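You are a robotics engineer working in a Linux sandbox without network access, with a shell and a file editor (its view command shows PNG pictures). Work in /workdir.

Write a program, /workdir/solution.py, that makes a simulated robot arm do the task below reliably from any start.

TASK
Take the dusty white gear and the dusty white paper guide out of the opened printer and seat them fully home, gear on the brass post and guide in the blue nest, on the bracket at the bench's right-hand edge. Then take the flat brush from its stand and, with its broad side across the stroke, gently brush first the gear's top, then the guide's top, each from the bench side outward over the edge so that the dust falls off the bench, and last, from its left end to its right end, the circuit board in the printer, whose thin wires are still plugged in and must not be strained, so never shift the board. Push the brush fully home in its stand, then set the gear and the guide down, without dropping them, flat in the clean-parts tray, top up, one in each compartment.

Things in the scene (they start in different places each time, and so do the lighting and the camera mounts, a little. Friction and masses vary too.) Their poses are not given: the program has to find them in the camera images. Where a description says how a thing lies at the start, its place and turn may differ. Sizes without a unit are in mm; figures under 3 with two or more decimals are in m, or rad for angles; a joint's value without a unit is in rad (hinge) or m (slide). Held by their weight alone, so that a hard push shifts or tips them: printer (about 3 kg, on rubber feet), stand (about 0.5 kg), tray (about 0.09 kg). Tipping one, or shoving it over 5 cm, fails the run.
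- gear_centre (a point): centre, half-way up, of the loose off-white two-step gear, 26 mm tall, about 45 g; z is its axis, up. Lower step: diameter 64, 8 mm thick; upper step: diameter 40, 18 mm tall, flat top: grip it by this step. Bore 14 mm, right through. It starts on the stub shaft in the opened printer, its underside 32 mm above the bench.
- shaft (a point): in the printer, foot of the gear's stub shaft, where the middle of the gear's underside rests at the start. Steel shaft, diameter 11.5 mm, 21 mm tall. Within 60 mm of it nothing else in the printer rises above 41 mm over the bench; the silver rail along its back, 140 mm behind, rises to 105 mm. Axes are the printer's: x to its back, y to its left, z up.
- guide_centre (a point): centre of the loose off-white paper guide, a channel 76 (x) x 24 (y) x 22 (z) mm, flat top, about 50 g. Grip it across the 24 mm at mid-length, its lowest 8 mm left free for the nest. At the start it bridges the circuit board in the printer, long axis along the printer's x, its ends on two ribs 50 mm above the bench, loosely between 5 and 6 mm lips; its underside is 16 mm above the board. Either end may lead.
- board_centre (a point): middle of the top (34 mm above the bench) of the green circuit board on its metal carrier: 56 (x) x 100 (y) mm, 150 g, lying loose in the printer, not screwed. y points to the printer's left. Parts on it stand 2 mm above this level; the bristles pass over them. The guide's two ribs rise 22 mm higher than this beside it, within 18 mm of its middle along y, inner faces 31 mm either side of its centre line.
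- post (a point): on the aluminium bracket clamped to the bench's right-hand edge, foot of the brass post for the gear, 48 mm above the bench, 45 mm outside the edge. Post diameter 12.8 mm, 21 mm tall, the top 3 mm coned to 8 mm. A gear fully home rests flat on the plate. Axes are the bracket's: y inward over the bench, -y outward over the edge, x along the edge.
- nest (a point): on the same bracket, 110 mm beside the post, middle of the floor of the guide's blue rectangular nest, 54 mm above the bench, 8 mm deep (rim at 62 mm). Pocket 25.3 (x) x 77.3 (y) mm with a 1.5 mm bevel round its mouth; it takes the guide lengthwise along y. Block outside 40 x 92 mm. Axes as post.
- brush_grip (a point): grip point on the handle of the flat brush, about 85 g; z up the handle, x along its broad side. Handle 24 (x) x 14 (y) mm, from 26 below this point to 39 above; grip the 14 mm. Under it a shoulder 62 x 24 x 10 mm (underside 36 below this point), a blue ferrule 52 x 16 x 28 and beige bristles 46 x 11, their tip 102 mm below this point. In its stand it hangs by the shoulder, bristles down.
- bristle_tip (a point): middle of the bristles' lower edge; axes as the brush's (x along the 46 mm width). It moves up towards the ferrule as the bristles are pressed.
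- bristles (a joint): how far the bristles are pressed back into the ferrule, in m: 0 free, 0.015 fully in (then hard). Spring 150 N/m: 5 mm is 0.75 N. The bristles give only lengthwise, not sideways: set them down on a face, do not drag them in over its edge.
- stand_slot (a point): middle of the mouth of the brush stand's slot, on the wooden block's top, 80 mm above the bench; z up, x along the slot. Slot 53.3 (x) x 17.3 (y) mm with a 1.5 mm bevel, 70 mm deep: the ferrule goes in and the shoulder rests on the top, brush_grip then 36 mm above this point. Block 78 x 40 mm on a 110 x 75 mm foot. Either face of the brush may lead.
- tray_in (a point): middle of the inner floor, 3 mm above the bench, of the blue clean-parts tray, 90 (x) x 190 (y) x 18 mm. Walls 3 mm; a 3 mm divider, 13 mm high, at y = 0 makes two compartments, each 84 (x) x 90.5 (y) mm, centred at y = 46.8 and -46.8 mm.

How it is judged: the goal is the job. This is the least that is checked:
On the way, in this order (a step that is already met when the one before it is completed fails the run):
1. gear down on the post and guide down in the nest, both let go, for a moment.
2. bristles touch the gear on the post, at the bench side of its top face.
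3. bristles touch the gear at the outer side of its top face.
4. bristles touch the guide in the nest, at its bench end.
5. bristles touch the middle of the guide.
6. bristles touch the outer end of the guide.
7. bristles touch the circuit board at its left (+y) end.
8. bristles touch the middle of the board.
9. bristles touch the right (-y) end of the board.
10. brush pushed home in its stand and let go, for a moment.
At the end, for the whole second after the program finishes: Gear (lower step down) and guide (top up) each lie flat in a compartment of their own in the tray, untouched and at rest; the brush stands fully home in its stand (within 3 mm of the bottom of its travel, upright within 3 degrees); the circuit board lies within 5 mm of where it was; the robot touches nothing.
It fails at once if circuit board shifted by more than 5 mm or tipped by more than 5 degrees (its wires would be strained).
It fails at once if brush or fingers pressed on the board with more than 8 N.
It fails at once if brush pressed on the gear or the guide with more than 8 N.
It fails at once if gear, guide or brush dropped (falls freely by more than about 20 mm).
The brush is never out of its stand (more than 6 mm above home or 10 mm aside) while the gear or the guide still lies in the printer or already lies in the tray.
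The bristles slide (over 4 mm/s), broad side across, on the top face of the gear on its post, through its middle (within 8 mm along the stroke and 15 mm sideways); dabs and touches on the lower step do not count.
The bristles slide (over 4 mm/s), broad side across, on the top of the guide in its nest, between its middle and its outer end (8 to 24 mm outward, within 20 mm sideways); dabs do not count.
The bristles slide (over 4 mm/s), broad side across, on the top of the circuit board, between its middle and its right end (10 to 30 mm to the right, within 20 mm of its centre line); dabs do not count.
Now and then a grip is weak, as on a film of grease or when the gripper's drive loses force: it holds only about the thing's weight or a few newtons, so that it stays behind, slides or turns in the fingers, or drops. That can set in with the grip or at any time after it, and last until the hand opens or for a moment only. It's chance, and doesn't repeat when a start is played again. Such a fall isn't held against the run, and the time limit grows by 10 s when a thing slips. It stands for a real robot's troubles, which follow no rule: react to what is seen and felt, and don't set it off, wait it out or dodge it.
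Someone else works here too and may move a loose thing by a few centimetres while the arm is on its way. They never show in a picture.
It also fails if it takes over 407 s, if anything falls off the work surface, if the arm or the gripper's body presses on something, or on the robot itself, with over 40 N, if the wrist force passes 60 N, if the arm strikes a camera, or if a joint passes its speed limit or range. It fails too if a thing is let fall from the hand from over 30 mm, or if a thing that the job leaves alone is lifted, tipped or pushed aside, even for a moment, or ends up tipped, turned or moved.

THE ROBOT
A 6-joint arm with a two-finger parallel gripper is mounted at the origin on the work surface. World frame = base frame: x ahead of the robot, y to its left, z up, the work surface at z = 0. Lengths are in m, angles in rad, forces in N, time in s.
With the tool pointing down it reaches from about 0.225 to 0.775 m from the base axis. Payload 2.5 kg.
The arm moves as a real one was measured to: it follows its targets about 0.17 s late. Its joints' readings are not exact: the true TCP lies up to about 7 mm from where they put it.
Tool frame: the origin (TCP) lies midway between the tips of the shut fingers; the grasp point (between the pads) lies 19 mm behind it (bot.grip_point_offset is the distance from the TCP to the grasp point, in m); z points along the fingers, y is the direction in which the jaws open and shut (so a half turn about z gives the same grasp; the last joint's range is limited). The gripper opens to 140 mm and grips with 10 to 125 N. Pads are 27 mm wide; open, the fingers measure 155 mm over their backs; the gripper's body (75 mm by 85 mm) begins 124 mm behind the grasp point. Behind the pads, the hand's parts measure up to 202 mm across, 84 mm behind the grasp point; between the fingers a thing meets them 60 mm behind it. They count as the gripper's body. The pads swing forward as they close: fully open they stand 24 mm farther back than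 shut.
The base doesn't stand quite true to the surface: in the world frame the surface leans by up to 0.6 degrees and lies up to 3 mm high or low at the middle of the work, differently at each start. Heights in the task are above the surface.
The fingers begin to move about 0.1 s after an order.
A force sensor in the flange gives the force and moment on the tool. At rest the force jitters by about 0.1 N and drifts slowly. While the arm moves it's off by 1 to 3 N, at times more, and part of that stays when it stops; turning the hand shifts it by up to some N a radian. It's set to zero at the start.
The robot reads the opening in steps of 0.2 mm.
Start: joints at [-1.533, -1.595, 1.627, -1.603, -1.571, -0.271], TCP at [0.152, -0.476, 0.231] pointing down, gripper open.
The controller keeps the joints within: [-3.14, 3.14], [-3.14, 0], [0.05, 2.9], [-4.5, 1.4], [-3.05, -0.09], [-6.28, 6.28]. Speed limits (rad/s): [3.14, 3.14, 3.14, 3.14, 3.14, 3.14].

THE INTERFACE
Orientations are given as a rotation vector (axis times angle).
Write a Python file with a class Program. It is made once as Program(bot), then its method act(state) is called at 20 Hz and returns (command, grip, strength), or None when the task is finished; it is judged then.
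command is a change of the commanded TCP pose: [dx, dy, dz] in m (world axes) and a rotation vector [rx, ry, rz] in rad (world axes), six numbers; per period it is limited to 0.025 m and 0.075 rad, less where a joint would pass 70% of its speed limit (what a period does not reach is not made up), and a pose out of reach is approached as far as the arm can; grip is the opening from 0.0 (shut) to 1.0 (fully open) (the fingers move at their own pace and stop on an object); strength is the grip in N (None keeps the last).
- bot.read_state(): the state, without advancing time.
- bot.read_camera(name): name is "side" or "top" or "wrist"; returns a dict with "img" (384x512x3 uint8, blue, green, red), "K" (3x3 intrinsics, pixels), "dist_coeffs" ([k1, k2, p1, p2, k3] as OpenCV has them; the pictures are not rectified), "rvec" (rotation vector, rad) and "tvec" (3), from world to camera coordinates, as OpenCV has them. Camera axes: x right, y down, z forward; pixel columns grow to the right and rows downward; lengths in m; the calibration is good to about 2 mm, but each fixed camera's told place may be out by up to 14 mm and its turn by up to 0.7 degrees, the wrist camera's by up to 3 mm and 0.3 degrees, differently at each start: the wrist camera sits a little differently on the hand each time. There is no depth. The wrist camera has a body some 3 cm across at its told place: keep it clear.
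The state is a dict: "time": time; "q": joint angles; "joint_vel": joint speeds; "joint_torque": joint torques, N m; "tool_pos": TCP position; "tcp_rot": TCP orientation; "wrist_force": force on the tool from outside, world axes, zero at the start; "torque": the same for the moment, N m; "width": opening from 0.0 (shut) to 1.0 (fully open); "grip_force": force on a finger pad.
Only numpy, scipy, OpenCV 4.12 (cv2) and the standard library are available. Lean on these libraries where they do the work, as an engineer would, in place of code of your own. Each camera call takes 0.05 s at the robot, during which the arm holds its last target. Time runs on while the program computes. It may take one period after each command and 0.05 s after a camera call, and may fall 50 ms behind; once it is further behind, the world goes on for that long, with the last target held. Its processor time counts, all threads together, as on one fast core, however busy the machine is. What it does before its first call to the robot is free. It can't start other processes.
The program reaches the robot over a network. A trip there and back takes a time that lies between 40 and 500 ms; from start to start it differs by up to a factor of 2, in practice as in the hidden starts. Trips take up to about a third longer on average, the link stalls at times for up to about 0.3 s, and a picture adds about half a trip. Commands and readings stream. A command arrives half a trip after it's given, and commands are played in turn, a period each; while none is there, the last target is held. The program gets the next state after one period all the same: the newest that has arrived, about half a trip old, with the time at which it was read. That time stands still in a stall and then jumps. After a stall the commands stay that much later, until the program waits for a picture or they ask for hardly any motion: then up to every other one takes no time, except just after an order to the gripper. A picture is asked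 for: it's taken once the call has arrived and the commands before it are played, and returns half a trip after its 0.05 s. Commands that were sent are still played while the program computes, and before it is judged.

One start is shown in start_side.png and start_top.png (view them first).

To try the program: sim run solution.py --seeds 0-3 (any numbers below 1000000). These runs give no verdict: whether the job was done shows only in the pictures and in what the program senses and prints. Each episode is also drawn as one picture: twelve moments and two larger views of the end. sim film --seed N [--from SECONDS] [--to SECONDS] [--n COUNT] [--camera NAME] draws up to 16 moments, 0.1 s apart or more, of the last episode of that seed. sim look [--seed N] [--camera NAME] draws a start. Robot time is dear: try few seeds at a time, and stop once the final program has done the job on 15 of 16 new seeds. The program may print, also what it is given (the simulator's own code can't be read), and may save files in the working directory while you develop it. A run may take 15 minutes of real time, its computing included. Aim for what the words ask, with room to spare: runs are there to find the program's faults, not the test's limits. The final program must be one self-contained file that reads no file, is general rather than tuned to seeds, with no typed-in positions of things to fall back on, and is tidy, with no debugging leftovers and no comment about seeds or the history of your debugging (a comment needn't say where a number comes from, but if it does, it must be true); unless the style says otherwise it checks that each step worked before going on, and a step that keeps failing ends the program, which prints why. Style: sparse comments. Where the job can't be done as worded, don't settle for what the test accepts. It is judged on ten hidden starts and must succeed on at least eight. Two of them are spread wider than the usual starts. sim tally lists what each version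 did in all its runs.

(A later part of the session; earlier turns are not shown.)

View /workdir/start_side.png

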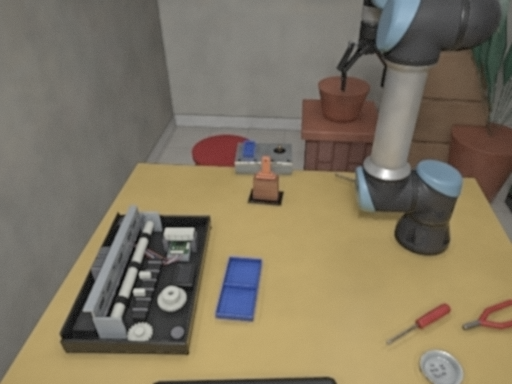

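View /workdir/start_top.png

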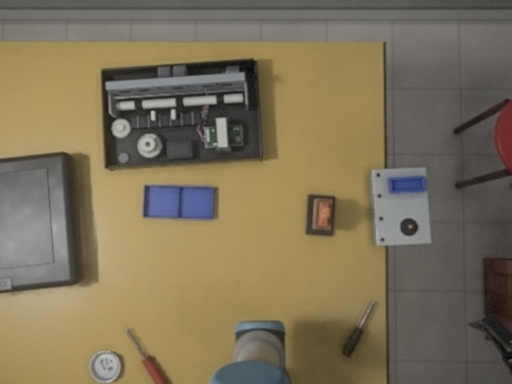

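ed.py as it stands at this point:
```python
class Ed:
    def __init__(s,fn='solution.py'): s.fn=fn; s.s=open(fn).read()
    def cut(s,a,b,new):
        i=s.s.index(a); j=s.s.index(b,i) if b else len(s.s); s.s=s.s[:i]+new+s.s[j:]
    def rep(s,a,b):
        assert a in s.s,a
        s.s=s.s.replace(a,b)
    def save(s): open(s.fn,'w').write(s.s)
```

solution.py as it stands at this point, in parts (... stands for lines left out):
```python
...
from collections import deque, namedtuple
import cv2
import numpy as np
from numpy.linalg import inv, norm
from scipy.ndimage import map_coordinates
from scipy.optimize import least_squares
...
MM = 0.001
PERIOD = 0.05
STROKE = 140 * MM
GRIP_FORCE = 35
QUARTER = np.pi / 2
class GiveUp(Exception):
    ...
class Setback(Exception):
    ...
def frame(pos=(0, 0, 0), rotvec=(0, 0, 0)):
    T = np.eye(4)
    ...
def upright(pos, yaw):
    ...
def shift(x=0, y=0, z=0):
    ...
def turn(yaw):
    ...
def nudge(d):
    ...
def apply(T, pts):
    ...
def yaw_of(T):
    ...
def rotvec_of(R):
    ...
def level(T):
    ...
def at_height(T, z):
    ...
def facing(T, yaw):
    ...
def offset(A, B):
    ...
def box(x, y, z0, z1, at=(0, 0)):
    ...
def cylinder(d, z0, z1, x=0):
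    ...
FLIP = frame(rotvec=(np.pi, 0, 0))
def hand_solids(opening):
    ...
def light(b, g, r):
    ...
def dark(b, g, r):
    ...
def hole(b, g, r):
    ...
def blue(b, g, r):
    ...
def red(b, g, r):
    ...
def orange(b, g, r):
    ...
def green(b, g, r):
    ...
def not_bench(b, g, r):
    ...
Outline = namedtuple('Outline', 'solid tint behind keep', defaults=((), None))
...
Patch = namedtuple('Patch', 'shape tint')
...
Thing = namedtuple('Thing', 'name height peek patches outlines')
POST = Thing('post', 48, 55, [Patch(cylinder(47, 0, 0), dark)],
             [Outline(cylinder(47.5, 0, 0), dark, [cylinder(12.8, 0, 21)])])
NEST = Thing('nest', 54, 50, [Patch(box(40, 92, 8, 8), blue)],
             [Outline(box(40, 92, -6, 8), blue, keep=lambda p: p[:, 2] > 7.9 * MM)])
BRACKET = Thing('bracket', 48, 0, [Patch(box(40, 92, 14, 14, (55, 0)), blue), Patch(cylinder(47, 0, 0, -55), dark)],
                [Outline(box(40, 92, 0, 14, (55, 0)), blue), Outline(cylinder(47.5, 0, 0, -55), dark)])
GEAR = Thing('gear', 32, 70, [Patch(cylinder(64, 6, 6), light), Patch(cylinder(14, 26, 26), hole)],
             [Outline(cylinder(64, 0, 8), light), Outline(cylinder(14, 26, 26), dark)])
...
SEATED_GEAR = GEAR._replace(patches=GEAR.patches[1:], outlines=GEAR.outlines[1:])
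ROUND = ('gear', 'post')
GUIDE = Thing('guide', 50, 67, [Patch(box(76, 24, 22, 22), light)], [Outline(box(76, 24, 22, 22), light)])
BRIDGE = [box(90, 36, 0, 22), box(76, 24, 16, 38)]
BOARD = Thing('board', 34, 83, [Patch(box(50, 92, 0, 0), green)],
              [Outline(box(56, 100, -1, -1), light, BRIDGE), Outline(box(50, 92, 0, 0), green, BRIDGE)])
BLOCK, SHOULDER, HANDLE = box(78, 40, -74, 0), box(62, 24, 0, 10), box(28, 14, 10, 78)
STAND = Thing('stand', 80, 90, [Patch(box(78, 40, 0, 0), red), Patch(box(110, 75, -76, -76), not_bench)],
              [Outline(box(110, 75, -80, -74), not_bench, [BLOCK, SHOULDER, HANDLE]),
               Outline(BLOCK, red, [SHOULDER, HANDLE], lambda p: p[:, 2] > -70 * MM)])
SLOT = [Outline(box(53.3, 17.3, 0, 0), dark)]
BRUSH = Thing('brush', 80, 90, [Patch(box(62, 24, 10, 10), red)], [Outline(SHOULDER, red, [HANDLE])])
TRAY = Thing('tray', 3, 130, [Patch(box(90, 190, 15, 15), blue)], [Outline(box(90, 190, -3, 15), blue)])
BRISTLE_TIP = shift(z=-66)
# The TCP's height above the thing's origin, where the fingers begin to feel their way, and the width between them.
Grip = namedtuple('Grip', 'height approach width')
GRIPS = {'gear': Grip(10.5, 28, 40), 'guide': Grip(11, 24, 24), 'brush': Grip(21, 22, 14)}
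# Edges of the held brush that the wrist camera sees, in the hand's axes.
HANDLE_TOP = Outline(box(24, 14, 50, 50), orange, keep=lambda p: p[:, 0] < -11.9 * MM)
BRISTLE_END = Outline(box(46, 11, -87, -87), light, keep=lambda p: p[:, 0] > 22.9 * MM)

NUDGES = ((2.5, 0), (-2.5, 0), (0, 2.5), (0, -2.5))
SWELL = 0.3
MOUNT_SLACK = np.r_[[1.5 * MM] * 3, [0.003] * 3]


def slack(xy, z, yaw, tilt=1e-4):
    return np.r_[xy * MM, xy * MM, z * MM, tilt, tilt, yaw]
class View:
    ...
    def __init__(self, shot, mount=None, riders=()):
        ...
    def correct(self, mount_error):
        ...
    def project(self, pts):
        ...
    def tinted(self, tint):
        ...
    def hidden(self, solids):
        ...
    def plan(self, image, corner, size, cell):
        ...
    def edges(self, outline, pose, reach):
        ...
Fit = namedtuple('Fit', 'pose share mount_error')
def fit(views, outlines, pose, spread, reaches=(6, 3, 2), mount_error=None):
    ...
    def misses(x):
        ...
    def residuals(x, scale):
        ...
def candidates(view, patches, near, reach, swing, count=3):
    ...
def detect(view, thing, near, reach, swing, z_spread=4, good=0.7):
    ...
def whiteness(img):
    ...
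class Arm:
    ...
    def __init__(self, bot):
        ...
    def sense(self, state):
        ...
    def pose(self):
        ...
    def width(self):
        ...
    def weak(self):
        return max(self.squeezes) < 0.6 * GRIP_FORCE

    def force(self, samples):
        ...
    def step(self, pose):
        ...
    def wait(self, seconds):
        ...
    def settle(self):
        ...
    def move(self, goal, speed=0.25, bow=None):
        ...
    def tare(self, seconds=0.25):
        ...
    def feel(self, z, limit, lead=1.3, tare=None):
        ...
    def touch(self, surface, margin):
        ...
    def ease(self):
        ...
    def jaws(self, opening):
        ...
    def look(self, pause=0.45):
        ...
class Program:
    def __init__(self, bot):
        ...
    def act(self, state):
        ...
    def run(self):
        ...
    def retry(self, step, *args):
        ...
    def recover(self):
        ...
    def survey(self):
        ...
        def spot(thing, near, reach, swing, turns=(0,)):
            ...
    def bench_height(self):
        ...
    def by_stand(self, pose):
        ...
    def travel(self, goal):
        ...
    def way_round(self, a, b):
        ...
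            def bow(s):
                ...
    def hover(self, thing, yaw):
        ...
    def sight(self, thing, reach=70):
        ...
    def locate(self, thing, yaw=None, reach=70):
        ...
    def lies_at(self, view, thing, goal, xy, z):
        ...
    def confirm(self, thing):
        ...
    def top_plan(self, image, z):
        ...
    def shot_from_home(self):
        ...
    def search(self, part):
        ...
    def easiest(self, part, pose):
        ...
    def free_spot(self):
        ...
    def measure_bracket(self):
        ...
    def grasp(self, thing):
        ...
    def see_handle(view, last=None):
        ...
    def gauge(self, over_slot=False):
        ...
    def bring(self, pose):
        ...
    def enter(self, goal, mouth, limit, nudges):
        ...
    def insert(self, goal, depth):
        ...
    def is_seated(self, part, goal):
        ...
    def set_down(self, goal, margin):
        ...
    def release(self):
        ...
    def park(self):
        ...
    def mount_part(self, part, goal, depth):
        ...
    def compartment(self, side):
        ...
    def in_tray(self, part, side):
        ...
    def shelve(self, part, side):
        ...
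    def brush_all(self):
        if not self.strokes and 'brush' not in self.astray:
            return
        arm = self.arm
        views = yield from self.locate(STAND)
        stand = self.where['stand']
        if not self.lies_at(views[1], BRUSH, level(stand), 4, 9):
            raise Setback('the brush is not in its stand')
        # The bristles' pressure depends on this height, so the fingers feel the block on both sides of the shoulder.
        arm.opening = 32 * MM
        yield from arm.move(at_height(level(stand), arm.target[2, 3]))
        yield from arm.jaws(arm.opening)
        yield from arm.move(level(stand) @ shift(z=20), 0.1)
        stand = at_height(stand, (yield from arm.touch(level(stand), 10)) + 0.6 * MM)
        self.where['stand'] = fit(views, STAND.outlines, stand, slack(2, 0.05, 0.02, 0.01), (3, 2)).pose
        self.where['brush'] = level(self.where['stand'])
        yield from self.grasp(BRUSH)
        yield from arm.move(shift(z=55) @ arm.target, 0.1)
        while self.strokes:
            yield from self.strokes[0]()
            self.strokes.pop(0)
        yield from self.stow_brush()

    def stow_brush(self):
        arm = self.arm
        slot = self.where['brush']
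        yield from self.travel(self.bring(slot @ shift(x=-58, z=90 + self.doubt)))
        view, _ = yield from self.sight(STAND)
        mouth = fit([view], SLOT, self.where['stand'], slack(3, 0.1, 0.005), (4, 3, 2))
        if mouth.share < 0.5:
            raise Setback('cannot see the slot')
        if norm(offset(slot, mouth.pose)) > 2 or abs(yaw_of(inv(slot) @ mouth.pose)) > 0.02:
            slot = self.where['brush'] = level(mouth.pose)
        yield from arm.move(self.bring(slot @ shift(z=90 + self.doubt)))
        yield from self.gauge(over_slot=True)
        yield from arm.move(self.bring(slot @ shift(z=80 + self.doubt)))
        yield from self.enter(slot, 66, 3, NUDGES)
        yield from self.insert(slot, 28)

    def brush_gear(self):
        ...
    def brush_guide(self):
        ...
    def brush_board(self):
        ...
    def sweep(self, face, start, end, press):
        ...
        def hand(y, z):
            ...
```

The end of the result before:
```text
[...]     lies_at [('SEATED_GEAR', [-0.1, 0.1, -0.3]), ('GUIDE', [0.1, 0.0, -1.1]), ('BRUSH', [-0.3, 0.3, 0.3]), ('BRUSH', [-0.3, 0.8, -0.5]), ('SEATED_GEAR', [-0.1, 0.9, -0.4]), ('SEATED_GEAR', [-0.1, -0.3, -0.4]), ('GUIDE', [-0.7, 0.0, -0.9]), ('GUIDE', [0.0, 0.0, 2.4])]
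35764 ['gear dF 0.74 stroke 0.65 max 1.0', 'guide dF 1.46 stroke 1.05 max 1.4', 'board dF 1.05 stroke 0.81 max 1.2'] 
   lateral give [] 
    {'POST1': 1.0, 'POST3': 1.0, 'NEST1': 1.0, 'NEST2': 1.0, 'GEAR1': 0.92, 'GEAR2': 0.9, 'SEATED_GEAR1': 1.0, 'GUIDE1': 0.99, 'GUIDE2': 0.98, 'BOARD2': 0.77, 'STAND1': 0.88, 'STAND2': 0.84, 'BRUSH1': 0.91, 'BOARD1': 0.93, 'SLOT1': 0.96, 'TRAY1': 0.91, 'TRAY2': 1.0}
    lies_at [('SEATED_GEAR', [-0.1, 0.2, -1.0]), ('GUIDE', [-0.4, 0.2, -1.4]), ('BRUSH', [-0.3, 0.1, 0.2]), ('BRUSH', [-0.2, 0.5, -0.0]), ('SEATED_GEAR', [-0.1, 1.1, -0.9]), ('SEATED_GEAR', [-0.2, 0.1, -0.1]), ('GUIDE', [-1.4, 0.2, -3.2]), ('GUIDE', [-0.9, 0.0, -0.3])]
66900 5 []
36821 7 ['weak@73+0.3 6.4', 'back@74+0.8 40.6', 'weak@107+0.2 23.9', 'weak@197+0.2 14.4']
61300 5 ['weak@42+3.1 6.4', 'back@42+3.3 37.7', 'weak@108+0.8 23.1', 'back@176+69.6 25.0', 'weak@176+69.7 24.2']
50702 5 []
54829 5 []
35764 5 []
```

```bash
cd /workdir; python3 an.py phases 35764 166 215 | grep -v ease; python3 an.py fits 35764 95 215 "'all'" | grep -v BOARD | cut -c1-170;
```

View /workdir/d/m.png

```text
166.5 1.8 brush_all/brush_board/travel/move             [582.49  79.53 198.04] [ 0.54  0.25 -0.74] fz -1.7 0.1 w13.3 g34.3
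168.2 0.5 brush_all/brush_board/sight/look              [572.83  87.39 185.48] [ 0.47 -0.09 -0.11] fz -0.7 0.4 w13.3 g34.3
169.2 2.1 brush_all/stow_brush/travel/move              [425.   268.99 198.08] [ 0.24  0.14 -0.62] fz -1.6 0.3 w13.3 g34.3
171.3 0.5 brush_all/stow_brush/sight/look               [398.75 300.36 196.8 ] [-0.07 -0.41 -0.57] fz -1.0 -0.5 w13.3 g34.3
172.4 0.7 brush_all/stow_brush/move                     [409.29 297.38 195.64] [-0.26 -0.16 -0.43] fz -0.7 -0.1 w13.3 g34.3
173.1 0.3 brush_all/stow_brush/gauge/look               [445.   285.99 195.55] [ 0.25 -0.16 -0.8 ] fz -1.4 -0.7 w13.3 g34.3
174.1 0.3 brush_all/stow_brush/move                     [454.89 282.82 195.54] [-0.12  0.05 -0.52] fz -0.9 -0.1 w13.3 g34.3
174.3 0.3 brush_all/stow_brush/enter/move               [454.94 282.84 192.07] [ 0.21 -0.   -0.05] fz -0.7 0.0 w13.3 g34.3
174.7 0.9 brush_all/stow_brush/enter/tare               [454.88 282.82 174.55] [ 0.15 -0.27 -0.28] fz -1.0 0.2 w13.3 g34.3
175.6 2.8 brush_all/stow_brush/enter/feel               [454.89 282.81 166.89] [-0.1  -0.2  -0.53] fz -0.8 0.2 w13.3 g34.3
178.4 0.8 brush_all/stow_brush/insert/enter/move        [454.94 282.83 157.71] [ 0.23 -0.02 -0.24] fz -0.8 -0.1 w13.3 g34.3
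179.1 0.9 brush_all/stow_brush/insert/enter/tare        [454.89 282.81 136.59] [ 0.19 -0.01  0.14] fz -1.2 0.1 w13.3 g34.3
179.9 1.4 brush_all/stow_brush/insert/enter/feel        [455.17 282.9  133.57] [-0.84 -0.63  6.43] fz -0.6 7.5 w13.5 g35.3
181.5 0.5 brush_all/stow_brush/insert/enter/move        [455.56 283.05 133.43] [-3.09 -1.17 17.6 ] fz 8.5 18.9 w13.5 g36.3
182.0 0.8 brush_all/stow_brush/insert/enter/tare        [457.23 282.01 136.55] [-0.1  -0.16 -0.64] fz -0.9 7.4 w13.3 g34.3
182.9 1.3 brush_all/stow_brush/insert/enter/feel        [457.38 282.08 133.61] [-1.78 -0.27  4.22] fz -0.9 7.6 w13.5 g35.3
184.2 0.5 brush_all/stow_brush/insert/enter/move        [457.73 282.19 133.52] [-3.2  -0.94 14.98] fz 8.6 17.8 w13.5 g35.6
184.7 0.8 brush_all/stow_brush/insert/enter/tare        [452.54 283.63 136.56] [ 0.46 -0.15 -0.95] fz -1.1 0.6 w13.3 g34.3
185.5 1.4 brush_all/stow_brush/insert/enter/feel        [452.76 283.7  133.54] [-1.1  -0.64  6.31] fz -1.1 7.2 w13.5 g35.2
186.8 0.5 brush_all/stow_brush/insert/enter/move        [453.17 283.84 133.31] [-3.34 -1.72 18.13] fz 7.2 18.5 w13.5 g36.6
187.3 1.0 brush_all/stow_brush/insert/enter/tare        [455.62 285.06 136.5 ] [-0.59 -0.89 -0.44] fz -0.6 12.4 w13.3 g34.3
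188.3 1.4 brush_all/stow_brush/insert/enter/feel        [455.95 285.17 133.6 ] [-1.89 -1.46  7.39] fz -0.9 9.8 w13.5 g35.4
189.8 0.5 brush_all/stow_brush/insert/enter/move        [456.42 285.36 133.42] [-3.97 -2.31 20.31] fz 11.1 20.5 w13.5 g36.7
190.3 1.1 brush_all/stow_brush/insert/enter/tare        [454.07 280.46 136.56] [ 0.45  0.   -0.68] fz -0.9 20.7 w13.3 g34.4
191.4 1.4 brush_all/stow_brush/insert/enter/feel        [454.32 280.54 133.58] [-0.82 -0.24  6.53] fz -0.8 7.6 w13.5 g35.3
192.8 0.2 brush_all/stow_brush/insert/enter/move        [454.41 280.58 133.54] [-1.43 -0.57  9.4 ] fz 8.3 9.9 w13.5 g35.5
193.0 1.4 recover/move                                  [454.18 280.49 189.62] [ 0.23 -0.4  -1.16] fz -1.6 16.8 w13.3 g34.3
194.3 0.3 recover/gauge/look                            [454.18 280.49 220.39] [ 0.48 -0.3  -0.83] fz -1.1 -0.4 w13.3 g34.3
195.3 1.2 recover/stow_brush/travel/move                [401.95 301.21 225.5 ] [-0.16  0.2   0.27] fz -1.3 0.4 w13.3 g34.3
196.5 0.5 recover/stow_brush/sight/look                 [400.03 301.79 198.02] [ 0.28  0.05 -0.56] fz -0.8 0.4 w13.3 g34.3
197.7 0.7 recover/stow_brush/move                       [411.84 297.84 195.65] [-0.48  0.29 -0.46] fz -0.8 0.1 w13.3 g34.3
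198.4 0.3 recover/stow_brush/gauge/look                 [444.84 286.37 195.57] [ 0.19 -0.35 -0.42] fz -0.9 -0.2 w13.3 g34.3
199.4 0.3 recover/stow_brush/move                       [454.88 282.82 195.55] [-0.22  0.2  -0.41] fz -0.9 -0.2 w13.3 g34.3
199.7 0.3 recover/stow_brush/enter/move                 [454.97 282.85 193.65] [ 0.19 -0.04  0.16] fz -0.5 0.4 w13.3 g34.3
199.9 0.9 recover/stow_brush/enter/tare                 [454.89 282.82 174.58] [ 0.12 -0.24 -0.25] fz -0.7 -0.0 w13.3 g34.3
200.8 2.9 recover/stow_brush/enter/feel                 [454.88 282.81 166.8 ] [ 0.01 -0.12 -0.57] fz -0.8 0.0 w13.3 g34.3
203.7 0.8 recover/stow_brush/insert/enter/move          [454.93 282.83 160.84] [-0.42 -0.08 -0.02] fz -0.7 0.3 w13.3 g34.3
204.4 0.8 recover/stow_brush/insert/enter/tare          [454.87 282.82 136.57] [ 0.38 -0.07 -0.78] fz -1.0 0.5 w13.3 g34.3
205.3 2.8 recover/stow_brush/insert/enter/feel          [454.87 282.81 128.82] [ 0.04 -0.37 -0.21] fz -0.9 0.3 w13.3 g34.3
208.1 7.5 recover/stow_brush/insert/feel                [455.15 282.9  105.63] [-1.15 -0.21  6.8 ] fz -0.7 7.8 w13.5 g35.2
95 mount_part/insert/confirm/lies_at GUIDE [12] [ 617.87 -340.87   57.84] r[0. 0.] yaw -90.47 d[-0.37  0.15 -1.44] sh 1.00 
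101 brush_all/locate/sight/detect STAND [13] [453.31 281.76  84.03] r[0. 0.] yaw -19.13 d[0.51 6.32 4.03] sh 0.88 
104 brush_all/locate STAND [13, 14] [453.3  281.73  84.03] r[ 0.02 -0.12] yaw -19.15 d[-0.   -0.03  0.  ] sh 0.84 
104 brush_all/lies_at BRUSH [14] [453.03 281.89  84.22] r[0. 0.] yaw -19.53 d[-0.31  0.07  0.19] sh 0.97 
114 brush_all STAND [13, 14] [453.25 281.75  84.62] r[ 0.01 -0.17] yaw -19.13 d[-0.05 -0.   -0.  ] sh 0.84 
117 brush_all/grasp/see_handle ? [15] [453.3  281.79 104.93] r[ 0.01 -0.01] yaw -19.13 d[-0.    0.    7.23] sh 0.86 
124 brush_all/brush_gear/sweep/gauge/see_handle ? [16] [ 507.33 -324.63  196.21] r[0.01 0.01] yaw -0.30 d[0. 0. 0.] sh 0.86 
134 brush_all/brush_gear/sweep/gauge/see_handle ? [17] [ 507.13 -368.68  196.  ] r[0. 0.] yaw -0.30 d[ 0.   -0.   -0.06] sh 0.86 
136 brush_all/brush_guide/sweep/gauge/see_handle ? [18] [ 617.56 -309.34  196.92] r[0.01 0.01] yaw -0.29 d[ 0.    0.   -0.45] sh 0.71 
147 brush_all/brush_guide/sweep/gauge/see_handle ? [19] [ 617.45 -387.22  197.16] r[0. 0.] yaw -0.30 d[ 0.    0.   -0.16] sh 0.86 
154 brush_all/brush_board/brush_board/sweep/gauge/see_handle ? [21] [629.85 130.52 155.17] r[-0.    0.02] yaw -1.16 d[ 0.    0.   -0.02] sh 0.86 
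166 brush_all/brush_board/brush_board/sweep/gauge/see_handle ? [22] [628.12  41.54 154.44] r[-0. -0.] yaw -1.16 d[ 0.    0.   -0.01] sh 0.86 
172 brush_all/stow_brush/sight/detect STAND [24] [454.42 282.26  81.86] r[0. 0.] yaw -19.19 d[-0.96  0.21 -2.76] sh 0.99 
172 brush_all/stow_brush SLOT [24] [454.96 282.82  84.62] r[0. 0.] yaw -19.14 d[ 0.33  0.7  -0.  ] sh 0.96 
173 brush_all/stow_brush/gauge/see_handle ? [25] [454.65 282.89 194.82] r[-0.01  0.01] yaw -19.13 d[0.   0.   0.07] sh 0.86 
195 recover/gauge/see_handle ? [26] [454.1  280.47 225.25] r[-0.    0.01] yaw -19.13 d[-0.    0.    0.13] sh 0.86 
197 recover/stow_brush/sight/detect STAND [27] [455.74 282.92  83.42] r[0. 0.] yaw -19.18 d[-0.86  0.4  -1.21] sh 0.99 
197 recover/stow_brush SLOT [27] [455.88 283.63  84.62] r[0. 0.] yaw -19.27 d[-0.1   0.72 -0.  ] sh 0.98 
199 recover/stow_brush/gauge/see_handle ? [28] [454.62 282.9  194.83] r[-0.01  0.01] yaw -19.14 d[0.   0.   0.09] sh 0.86
```

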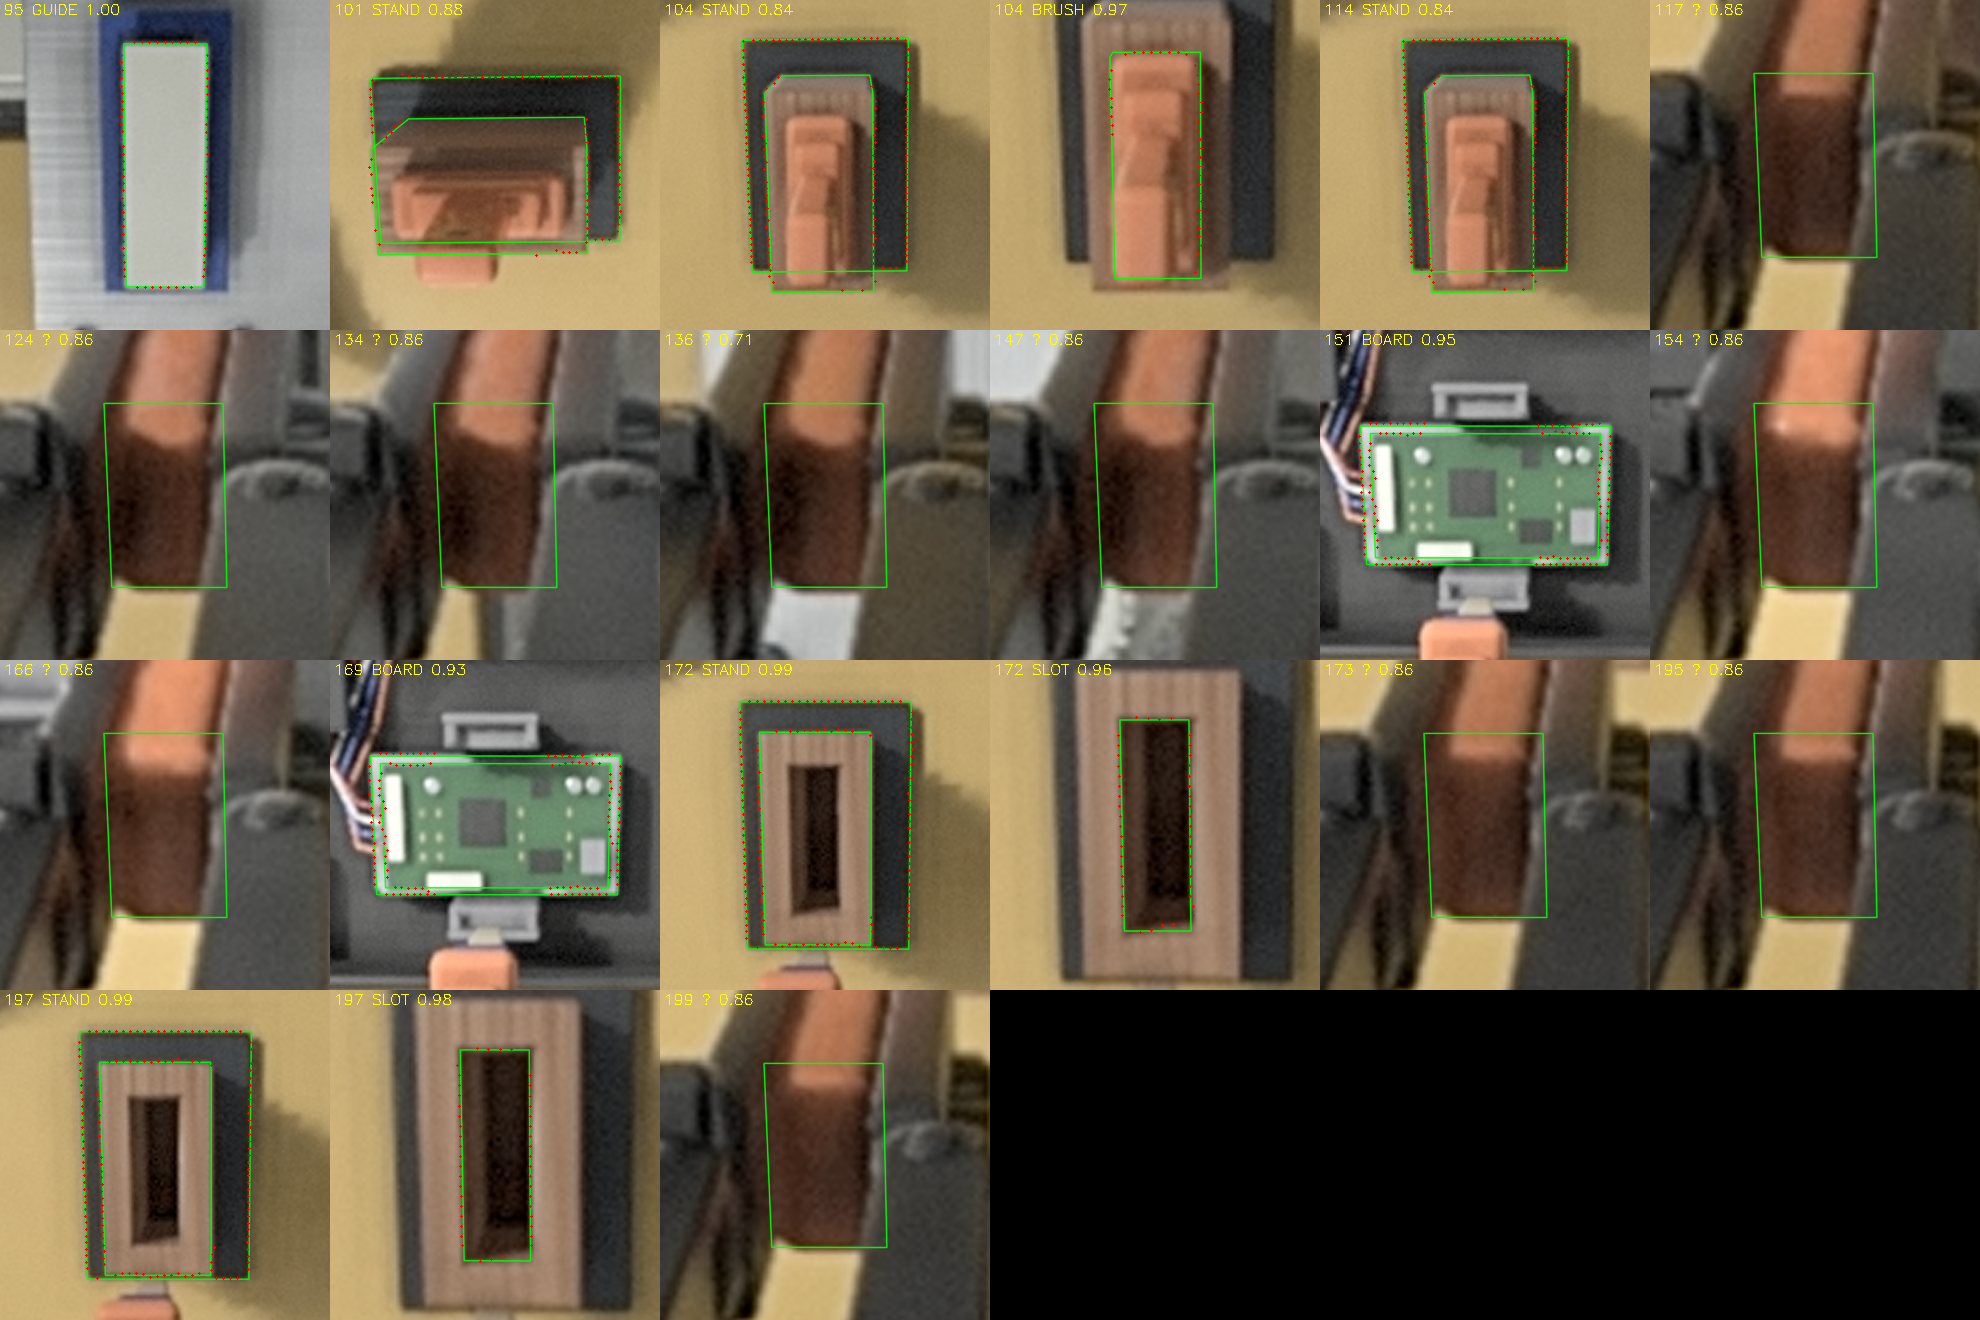

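```bash
cd /workdir; python3 - <<'E'
from ed import *
e=Ed()
e.rep("NUDGES = ((2.5, 0), (-2.5, 0), (0, 2.5), (0, -2.5))","NUDGES = ((-1.6, -1.6), (1.6, -1.6), (1.6, 1.6), (-1.6, 1.6))")
e.rep("0.6 * GRIP_FORCE","0.8 * GRIP_FORCE")
e.rep('''        self.where['brush'] = level(self.where['stand'])
        yield from self.grasp(BRUSH)
        yield from arm.move(shift(z=55) @ arm.target, 0.1)
''','''        self.where['brush'] = self.where['slot'] = level(self.where['stand'])
        yield from self.grasp(BRUSH)
        yield from arm.move(self.bring(self.where['brush'] @ shift(z=90)), 0.1)
        slot = yield from self.see_slot()
        if norm(offset(slot, self.where['slot'])) < 4:
            self.where['slot'] = slot
''')
e.cut("    def stow_brush(self):","        yield from arm.move(self.bring(slot @ shift(z=90 + self.doubt)))",'''    def see_slot(self):
        """The empty slot's pose, seen past the held brush."""
        yield from self.travel(self.bring(self.where['brush'] @ shift(x=-58, z=90 + self.doubt)))
        view, _ = yield from self.sight(STAND)
        found = fit([view], SLOT, self.where['stand'], slack(3, 0.1, 0.005), (4, 3, 2))
        if found.share < 0.5:
            raise Setback('cannot see the slot')
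        return level(found.pose)

    def stow_brush(self):
        """Put the brush back as it came out, allowing for any move of the stand since."""
        arm = self.arm
        seen = yield from self.see_slot()
        slot = self.where['brush'] = seen @ inv(self.where['slot']) @ self.where['brush']
        self.where['slot'] = seen
''')
e.save()
E
sed -n '1,/^class Program/p' solution.py; python3 -m pyflakes solution.py 2>&1 | head; awk 'length>120' solution.py
```

```text
"""Take the gear and the paper guide out of the printer, brush them and the circuit board, and tidy up.

Poses are 4x4 matrices with z up. The hand's pose lies at the TCP, its y along the jaws.
Sizes in the models are in mm. The job is a generator that yields one command per period.
"""
from collections import deque, namedtuple

import cv2
import numpy as np
from numpy.linalg import inv, norm
from scipy.ndimage import map_coordinates
from scipy.optimize import least_squares

cv2.setNumThreads(1)

MM = 0.001
PERIOD = 0.05
STROKE = 140 * MM
GRIP_FORCE = 35
QUARTER = np.pi / 2


class GiveUp(Exception):
    """The job cannot go on."""


class Setback(Exception):
    """A step went wrong but may be tried again."""


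# ---------------------------------------------------------------- geometry

def frame(pos=(0, 0, 0), rotvec=(0, 0, 0)):
    T = np.eye(4)
    T[:3, :3] = cv2.Rodrigues(np.array(rotvec, float))[0]
    T[:3, 3] = pos
    return T


def upright(pos, yaw):
    return frame(pos, (0, 0, yaw))


def shift(x=0, y=0, z=0):
    return frame((x * MM, y * MM, z * MM))


def turn(yaw):
    return upright((0, 0, 0), yaw)


def nudge(d):
    return frame(d[:3], d[3:6])


def apply(T, pts):
    return pts @ T[:3, :3].T + T[:3, 3]


def yaw_of(T):
    return np.arctan2(T[1, 0], T[0, 0])


def rotvec_of(R):
    return cv2.Rodrigues(np.ascontiguousarray(R[:3, :3]))[0].ravel()


def level(T):
    return upright(T[:3, 3], yaw_of(T))


def at_height(T, z):
    return shift(z=(z - T[2, 3]) / MM) @ T


def facing(T, yaw):
    """The pose or its half-turned twin, whichever is nearer to `yaw`."""
    return T if np.cos(yaw_of(T) - yaw) >= 0 else T @ turn(np.pi)


def offset(A, B):
    """Place of B in the axes of A, in mm."""
    return (inv(A) @ B)[:3, 3] / MM


def box(x, y, z0, z1, at=(0, 0)):
    return MM * np.array([(at[0] + i * x / 2, at[1] + j * y / 2, z)
                          for z in {z0, z1} for i in (-1, 1) for j in (-1, 1)])


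def cylinder(d, z0, z1, x=0):
    return MM * np.array([(x + d / 2 * np.cos(a), d / 2 * np.sin(a), z)
                          for z in {z0, z1} for a in np.linspace(0, 2 * np.pi, 40, endpoint=False)])


FLIP = frame(rotvec=(np.pi, 0, 0))


def hand_solids(opening):
    """What hides the scene from the wrist camera, in the hand's axes."""
    half = opening / MM / 2
    back = 24 * (half / 70) ** 2.3
    solids = [box(75, 85, 143, 160)]
    for side in (-1, 1):
        solids.append(box(27, 8, back, back + 66, (0, side * (half + 4))))
        solids.append(np.vstack([box(30, 30, back + 66, back + 66, (0, side * (half + 12))),
                                 box(38, 55, 143, 143, (0, side * 35))]))
    return solids


# ---------------------------------------------------------------- models

# Tints: mixes of blue, green and red in which a thing stands out above what surrounds it.
def light(b, g, r):
    return np.minimum(b, r)


def dark(b, g, r):
    return -(b + g + r) / 3


def hole(b, g, r):
    return -b / 2


def blue(b, g, r):
    return b - r


def red(b, g, r):
    return 0.3 * b - 2 * g + 1.7 * r


def orange(b, g, r):
    return np.clip(300 * (r - g) / (r + g + 20), 20, 80)


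def green(b, g, r):
    return 6 * np.maximum(g - np.maximum(b, r), 0)


def not_bench(b, g, r):
    return 0.3 * b - 0.5 * (g + r)


# The silhouette of a convex solid, less what lies `behind` other solids or is not to `keep`.
Outline = namedtuple('Outline', 'solid tint behind keep', defaults=((), None))
# A flat convex patch for the coarse search.
Patch = namedtuple('Patch', 'shape tint')
# `height` is that of the model's origin above the bench at the start; `peek` is the hand's height above it to look.
Thing = namedtuple('Thing', 'name height peek patches outlines')

POST = Thing('post', 48, 55, [Patch(cylinder(47, 0, 0), dark)],
             [Outline(cylinder(47.5, 0, 0), dark, [cylinder(12.8, 0, 21)])])
NEST = Thing('nest', 54, 50, [Patch(box(40, 92, 8, 8), blue)],
             [Outline(box(40, 92, -6, 8), blue, keep=lambda p: p[:, 2] > 7.9 * MM)])
BRACKET = Thing('bracket', 48, 0, [Patch(box(40, 92, 14, 14, (55, 0)), blue), Patch(cylinder(47, 0, 0, -55), dark)],
                [Outline(box(40, 92, 0, 14, (55, 0)), blue), Outline(cylinder(47.5, 0, 0, -55), dark)])
GEAR = Thing('gear', 32, 70, [Patch(cylinder(64, 6, 6), light), Patch(cylinder(14, 26, 26), hole)],
             [Outline(cylinder(64, 0, 8), light), Outline(cylinder(14, 26, 26), dark)])
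# On the bracket the gear's rim hardly shows against the plate.
SEATED_GEAR = GEAR._replace(patches=GEAR.patches[1:], outlines=GEAR.outlines[1:])
ROUND = ('gear', 'post')
GUIDE = Thing('guide', 50, 67, [Patch(box(76, 24, 22, 22), light)], [Outline(box(76, 24, 22, 22), light)])
BRIDGE = [box(90, 36, 0, 22), box(76, 24, 16, 38)]
BOARD = Thing('board', 34, 83, [Patch(box(50, 92, 0, 0), green)],
              [Outline(box(56, 100, -1, -1), light, BRIDGE), Outline(box(50, 92, 0, 0), green, BRIDGE)])
BLOCK, SHOULDER, HANDLE = box(78, 40, -74, 0), box(62, 24, 0, 10), box(28, 14, 10, 78)
STAND = Thing('stand', 80, 90, [Patch(box(78, 40, 0, 0), red), Patch(box(110, 75, -76, -76), not_bench)],
              [Outline(box(110, 75, -80, -74), not_bench, [BLOCK, SHOULDER, HANDLE]),
               Outline(BLOCK, red, [SHOULDER, HANDLE], lambda p: p[:, 2] > -70 * MM)])
SLOT = [Outline(box(53.3, 17.3, 0, 0), dark)]
BRUSH = Thing('brush', 80, 90, [Patch(box(62, 24, 10, 10), red)], [Outline(SHOULDER, red, [HANDLE])])
TRAY = Thing('tray', 3, 130, [Patch(box(90, 190, 15, 15), blue)], [Outline(box(90, 190, -3, 15), blue)])

BRISTLE_TIP = shift(z=-66)

# The TCP's height above the thing's origin, where the fingers begin to feel their way, and the width between them.
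Grip = namedtuple('Grip', 'height approach width')
GRIPS = {'gear': Grip(10.5, 28, 40), 'guide': Grip(11, 24, 24), 'brush': Grip(21, 22, 14)}
# Edges of the held brush that the wrist camera sees, in the hand's axes.
HANDLE_TOP = Outline(box(24, 14, 50, 50), orange, keep=lambda p: p[:, 0] < -11.9 * MM)
BRISTLE_END = Outline(box(46, 11, -87, -87), light, keep=lambda p: p[:, 0] > 22.9 * MM)

NUDGES = ((-1.6, -1.6), (1.6, -1.6), (1.6, 1.6), (-1.6, 1.6))
SWELL = 0.3
MOUNT_SLACK = np.r_[[1.5 * MM] * 3, [0.003] * 3]


def slack(xy, z, yaw, tilt=1e-4):
    return np.r_[xy * MM, xy * MM, z * MM, tilt, tilt, yaw]


# ---------------------------------------------------------------- vision

class View:
    """One picture; for the wrist camera also the hand's pose and what rides on the hand."""

    def __init__(self, shot, mount=None, riders=()):
        self.channels = cv2.split(cv2.GaussianBlur(shot['img'].astype(np.float32), (0, 0), 0.6))
        self.K, self.dist = shot['K'], shot['dist_coeffs']
        self.to_cam = self.told = frame(shot['tvec'], shot['rvec'])
        self.hand = None if mount is None else inv(mount @ self.told)
        self.screens = [apply(self.hand, solid) for solid in riders]

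    def correct(self, mount_error):
        self.to_cam = nudge(mount_error) @ self.told
        return self

    def project(self, pts):
        return cv2.projectPoints(apply(self.to_cam, pts), np.zeros(3), np.zeros(3), self.K, self.dist)[0][:, 0]

    def tinted(self, tint):
        return tint(*self.channels)

    def hidden(self, solids):
        mask = np.zeros(self.channels[0].shape, np.uint8)
        for solid in [*solids, *self.screens]:
            hull = cv2.convexHull(np.round(self.project(solid)).astype(np.int32))
            cv2.fillConvexPoly(mask, hull, 1)
            cv2.polylines(mask, [hull], True, 1, 4)
        return mask

    def plan(self, image, corner, size, cell):
        """The picture resampled onto a level grid that starts at `corner`; NaN where it is not seen."""
        H = self.to_cam[:3] @ np.array([[cell, 0, corner[0]], [0, cell, corner[1]], [0, 0, corner[2]], [0, 0, 1]])
        maps = cv2.initUndistortRectifyMap(self.K, self.dist, inv(H), np.eye(3), (size, size), cv2.CV_32FC1)
        return cv2.remap(image, *maps, cv2.INTER_LINEAR, borderValue=np.nan)

    def edges(self, outline, pose, reach):
        """Points of an outline, their normals in the picture, where their edges are seen, and how many were sought."""
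        corners = self.project(apply(pose, outline.solid))
        ring = cv2.convexHull(corners.astype(np.float32), returnPoints=False)[:, 0]
        pts, normals = [], []
        for a, b in zip(ring, np.roll(ring, -1)):
            d = corners[b] - corners[a]
            n = max(1, int(norm(d) / 2.5))
            t = (np.arange(n) + 0.5) / n
            t = t[1:-1] if n > 4 else t
            pts.append(outline.solid[a] + t[:, None] * (outline.solid[b] - outline.solid[a]))
            normals.append(np.tile(np.array([d[1], -d[0]]) / norm(d), (len(t), 1)))
        pts, normals = np.vstack(pts), np.vstack(normals)
        px = self.project(apply(pose, pts))
        mask = self.hidden([apply(pose, solid) for solid in outline.behind])
        use = map_coordinates(mask, px.T[::-1], order=0, cval=1) == 0
        if outline.keep:
            use &= outline.keep(pts)
        pts, normals, px = pts[use], normals[use], px[use]

        steps = np.arange(-reach - 1, reach + 1.01, 0.5)
        scan = px[:, None] + steps[:, None] * normals[:, None]
        profile = map_coordinates(self.tinted(outline.tint), scan.transpose(2, 0, 1)[::-1], order=1, mode='nearest')
        fall = profile[:, :-2] - profile[:, 2:]
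        lo, mid, hi, steps = fall[:, :-2], fall[:, 1:-1], fall[:, 2:], steps[2:-2]
        peaks = mid * (mid >= np.maximum(lo, hi))
        k = np.argmax(peaks * np.exp(-0.5 * (steps / reach) ** 2), 1)
        best = np.arange(len(k)), k
        along = steps[k] + 0.25 * (hi - lo)[best] / np.maximum((2 * mid - lo - hi)[best], 1e-3)
        ok = peaks[best] > 3
        return pts[ok], normals[ok], (px + along[:, None] * normals)[ok], len(pts)


# `share` is the part of the outlines that was found, in the worst view.
Fit = namedtuple('Fit', 'pose share mount_error')


def fit(views, outlines, pose, spread, reaches=(6, 3, 2), mount_error=None):
    """Fit outlines to the views. `spread` is the likely error of `pose` along and about its own axes.

    If `mount_error` is given, the wrist camera's mount is refined along with the pose.
    """
    n = 6 + len(outlines)
    calibrate = mount_error is not None
    sigma = np.r_[spread, np.full(len(outlines), SWELL), MOUNT_SLACK if calibrate else []]
    x = np.r_[np.zeros(n), mount_error if calibrate else []] / sigma

    def misses(x):
        d = x * sigma
        T = pose @ nudge(d)
        for view, (pts, normals, px, part, _) in zip(views, seen):
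            if calibrate:
                view.correct(d[n:])
            yield ((px - view.project(apply(T, pts))) * normals).sum(1) - d[6 + part]

    def residuals(x, scale):
        r = np.concatenate(list(misses(x))) / scale
        return np.r_[np.sign(r) * np.sqrt(np.log1p(r * r)), x]

    for reach in reaches:
        seen = []
        for view in views:
            pts, normals, px, sought = zip(*(view.edges(o, pose @ nudge(x * sigma), reach) for o in outlines))
            part = np.repeat(np.arange(len(outlines)), [len(p) for p in pts])
            if len(part) < 5:
                return Fit(pose, 0.0, mount_error)
            seen.append((np.vstack(pts), np.vstack(normals), np.vstack(px), part, sum(sought)))
        x = least_squares(residuals, x, args=(reach / 4,), ftol=1e-3, max_nfev=8).x
    share = min((abs(r) < 1.2).sum() / s[-1] for r, s in zip(misses(x), seen))
    return Fit(pose @ nudge(x * sigma), share, (x * sigma)[n:])


def candidates(view, patches, near, reach, swing, count=3):
    """Upright poses, within `reach` (mm) and `swing` of `near`, where the patches stand out most."""
    cell = 2 * MM
    radius = int(max(norm(p.shape[:, :2], axis=1).max() for p in patches) / cell) + 6
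    half = int(reach * MM / cell) + radius
    corner = near[:3, 3] - [half * cell, half * cell, 0]
    blind = np.where(view.hidden([]), np.nan, 0).astype(np.float32)
    plans = [view.plan(view.tinted(p.tint) + blind, corner + [0, 0, p.shape[0, 2]], 2 * half + 1, cell)
             for p in patches]
    yaws = yaw_of(near) + np.linspace(-swing, swing, 2 * int(swing / 0.1) + 1) * (swing >= 0.1)
    scores = np.zeros((len(yaws), 2 * half + 1, 2 * half + 1), np.float32)
    for patch, plan in zip(patches, plans):
        layers = np.dstack([np.nan_to_num(plan), np.isfinite(plan)]).astype(np.float32)
        for score, yaw in zip(scores, yaws):
            inside = np.zeros((2 * radius + 1,) * 2, np.uint8)
            corners = apply(turn(yaw), patch.shape)[:, :2] / cell + radius
            cv2.fillConvexPoly(inside, cv2.convexHull(np.int32(corners * 16)), 1, shift=4)
            around = cv2.dilate(inside, cv2.getStructuringElement(cv2.MORPH_ELLIPSE, (9, 9))) - inside
            a, b = (cv2.filter2D(layers, -1, np.float32(k / k.sum())) for k in (inside, around))
            score += (a[..., 0] / (a[..., 1] + 1e-3) - b[..., 0] / (b[..., 1] + 1e-3)) \
                * np.minimum(1, 1.4 * np.minimum(a[..., 1], b[..., 1])) ** 2
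    scores = scores[:, radius:-radius, radius:-radius]
    best = scores.max(0)
    for _ in range(count):
        u, v = cv2.minMaxLoc(best)[3]
        yield upright(corner + [(u + radius) * cell, (v + radius) * cell, 0], yaws[scores[:, v, u].argmax()])
        cv2.circle(best, (u, v), 10, -1e3, -1)


def detect(view, thing, near, reach, swing, z_spread=4, good=0.7):
    """The thing's pose in one view: the first candidate whose outlines fit well, or else the best."""
    fits = []
    for pose in candidates(view, thing.patches, near, reach, swing):
        fits.append(fit([view], thing.outlines, pose, slack(4, z_spread, 0.1 if swing else 1e-4)))
        if fits[-1].share > good:
            break
    return max(fits, key=lambda f: f.share)


def whiteness(img):
    return 3.0 * img.min(2) - 2.0 * img.max(2)


# ---------------------------------------------------------------- arm

class Arm:
    """Motions, touch and pictures. Methods that take time are generators."""

    def __init__(self, bot):
        self.bot = bot
        self.state = bot.read_state()
        self.forces = deque([self.state['wrist_force']], maxlen=10)
        self.squeezes = deque([0.0], maxlen=3)
        self.home = self.target = self.pose
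        self.opening = STROKE
        self.held_width = None
        shot = bot.read_camera('wrist')
        self.mount = inv(frame(shot['tvec'], shot['rvec']) @ self.pose)
        self.mount_error = np.zeros(6)

    def sense(self, state):
        if state['time'] > self.state['time']:
            self.forces.append(state['wrist_force'])
            self.squeezes.append(state['grip_force'])
        self.state = state

    @property
    def pose(self):
        return frame(self.state['tool_pos'], self.state['tcp_rot']) @ FLIP

    @property
    def width(self):
        return self.state['width'] * STROKE

    @property
    def weak(self):
        return max(self.squeezes) < 0.8 * GRIP_FORCE

    def force(self, samples):
        return np.mean(list(self.forces)[-samples:], axis=0)

    def step(self, pose):
        if self.held_width and self.width < self.held_width - 6 * MM:
            self.held_width = None
            raise Setback('a thing slipped out of the fingers')
        command = np.r_[pose[:3, 3] - self.target[:3, 3], rotvec_of(pose @ inv(self.target))]
        self.target = pose
        yield command

    def wait(self, seconds):
        for _ in range(round(seconds / PERIOD)):
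            yield from self.step(self.target)

    def settle(self):
        """Wait until the readings show the arm at its target; False if something holds it off."""
        for _ in range(40):
            if norm(offset(self.target, self.pose)) < 0.3 and abs(self.state['joint_vel']).max() < 0.015:
                return True
            yield from self.wait(PERIOD)
        return False

    def move(self, goal, speed=0.25, bow=None):
        """A smooth move; `bow` gives the offset from the straight line for each share of the way."""
        start = self.target
        way, swing = goal[:3, 3] - start[:3, 3], rotvec_of(goal @ inv(start))
        if norm(way) < 1e-5 and norm(swing) < 1e-4:
            return
        seconds = max(1.5 * norm(way) / speed, 1.5 * norm(swing) / 1.3, np.sqrt(6 * norm(way) / 0.8), 0.2)
        for u in np.linspace(0, 1, int(seconds / PERIOD) + 2)[1:]:
            s = u * u * (3 - 2 * u)
            pose = frame(rotvec=s * swing) @ start
            pose[:3, 3] = start[:3, 3] + s * way + (bow(s) if bow else 0)
            yield from self.step(pose)

    def tare(self, seconds=0.25):
        """The force reading with the arm at rest."""
        yield from self.settle()
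        yield from self.wait(seconds)
        return self.force(round(seconds / PERIOD))

    def feel(self, z, limit, lead=1.3, tare=None):
        """Go down to height z, giving way sideways; True if something stopped the hand first.

        The target never runs more than `lead` mm ahead of the readings, which bounds the force whatever the delay.
        """
        if tare is None:
            tare = yield from self.tare()
        heights = deque(maxlen=40)
        while True:
            force = self.force(2) - tare
            now, goal = self.state['tool_pos'][2], self.target[2, 3]
            heights.append(now)
            if force[2] > limit or (len(heights) == 40 and heights[0] - now < 0.2 * MM):
                return True
            if now < z + 0.3 * MM:
                return False
            down = np.clip(min(goal - z, lead * MM - (now - goal)), 0, 0.2 * lead * MM)
            aside = np.sign(force[:2]) * np.clip(abs(force[:2]) - 1.5, 0, 8) * 0.005
            yield from self.step(shift(*aside, -down / MM) @ self.target)

    def touch(self, surface, margin):
        """The height at which the fingertips meet a surface expected within `margin` mm of a pose."""
        yield from self.move(shift(z=margin) @ surface, 0.1)
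        if not (yield from self.feel(surface[2, 3] - margin * MM, 2.5, 1.2)):
            raise Setback('the fingers felt no surface')
        z = self.state['tool_pos'][2] + 0.1 * MM
        yield from self.move(at_height(self.target, z + 22 * MM))
        return z

    def ease(self):
        """Take the push out of the arm."""
        yield from self.move(at_height(self.target, max(self.target[2, 3], self.state['tool_pos'][2])))
        yield from self.wait(0.25)

    def jaws(self, opening):
        self.opening = opening
        widths = deque(maxlen=5)
        start, seen = self.width, self.state['time']
        for _ in range(60):
            yield from self.wait(PERIOD)
            if self.state['time'] > seen:
                seen = self.state['time']
                widths.append(self.width)
            stalled = len(widths) == 5 and np.ptp(widths) < 0.3 * MM and abs(self.width - start) > 2 * MM
            if stalled or abs(self.width - opening) < 1 * MM:
                return

    def look(self, pause=0.45):
        yield from self.wait(pause)
        shot = self.bot.read_camera('wrist')
        self.sense(self.bot.read_state())
        view = View(shot, self.mount, hand_solids(self.width)).correct(self.mount_error)
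        if norm(offset(self.target, view.hand)) > 3 and not (yield from self.settle()):
            self.target = self.pose  # The controller has cut the command short.
        return view


# ---------------------------------------------------------------- job

class Program:
```

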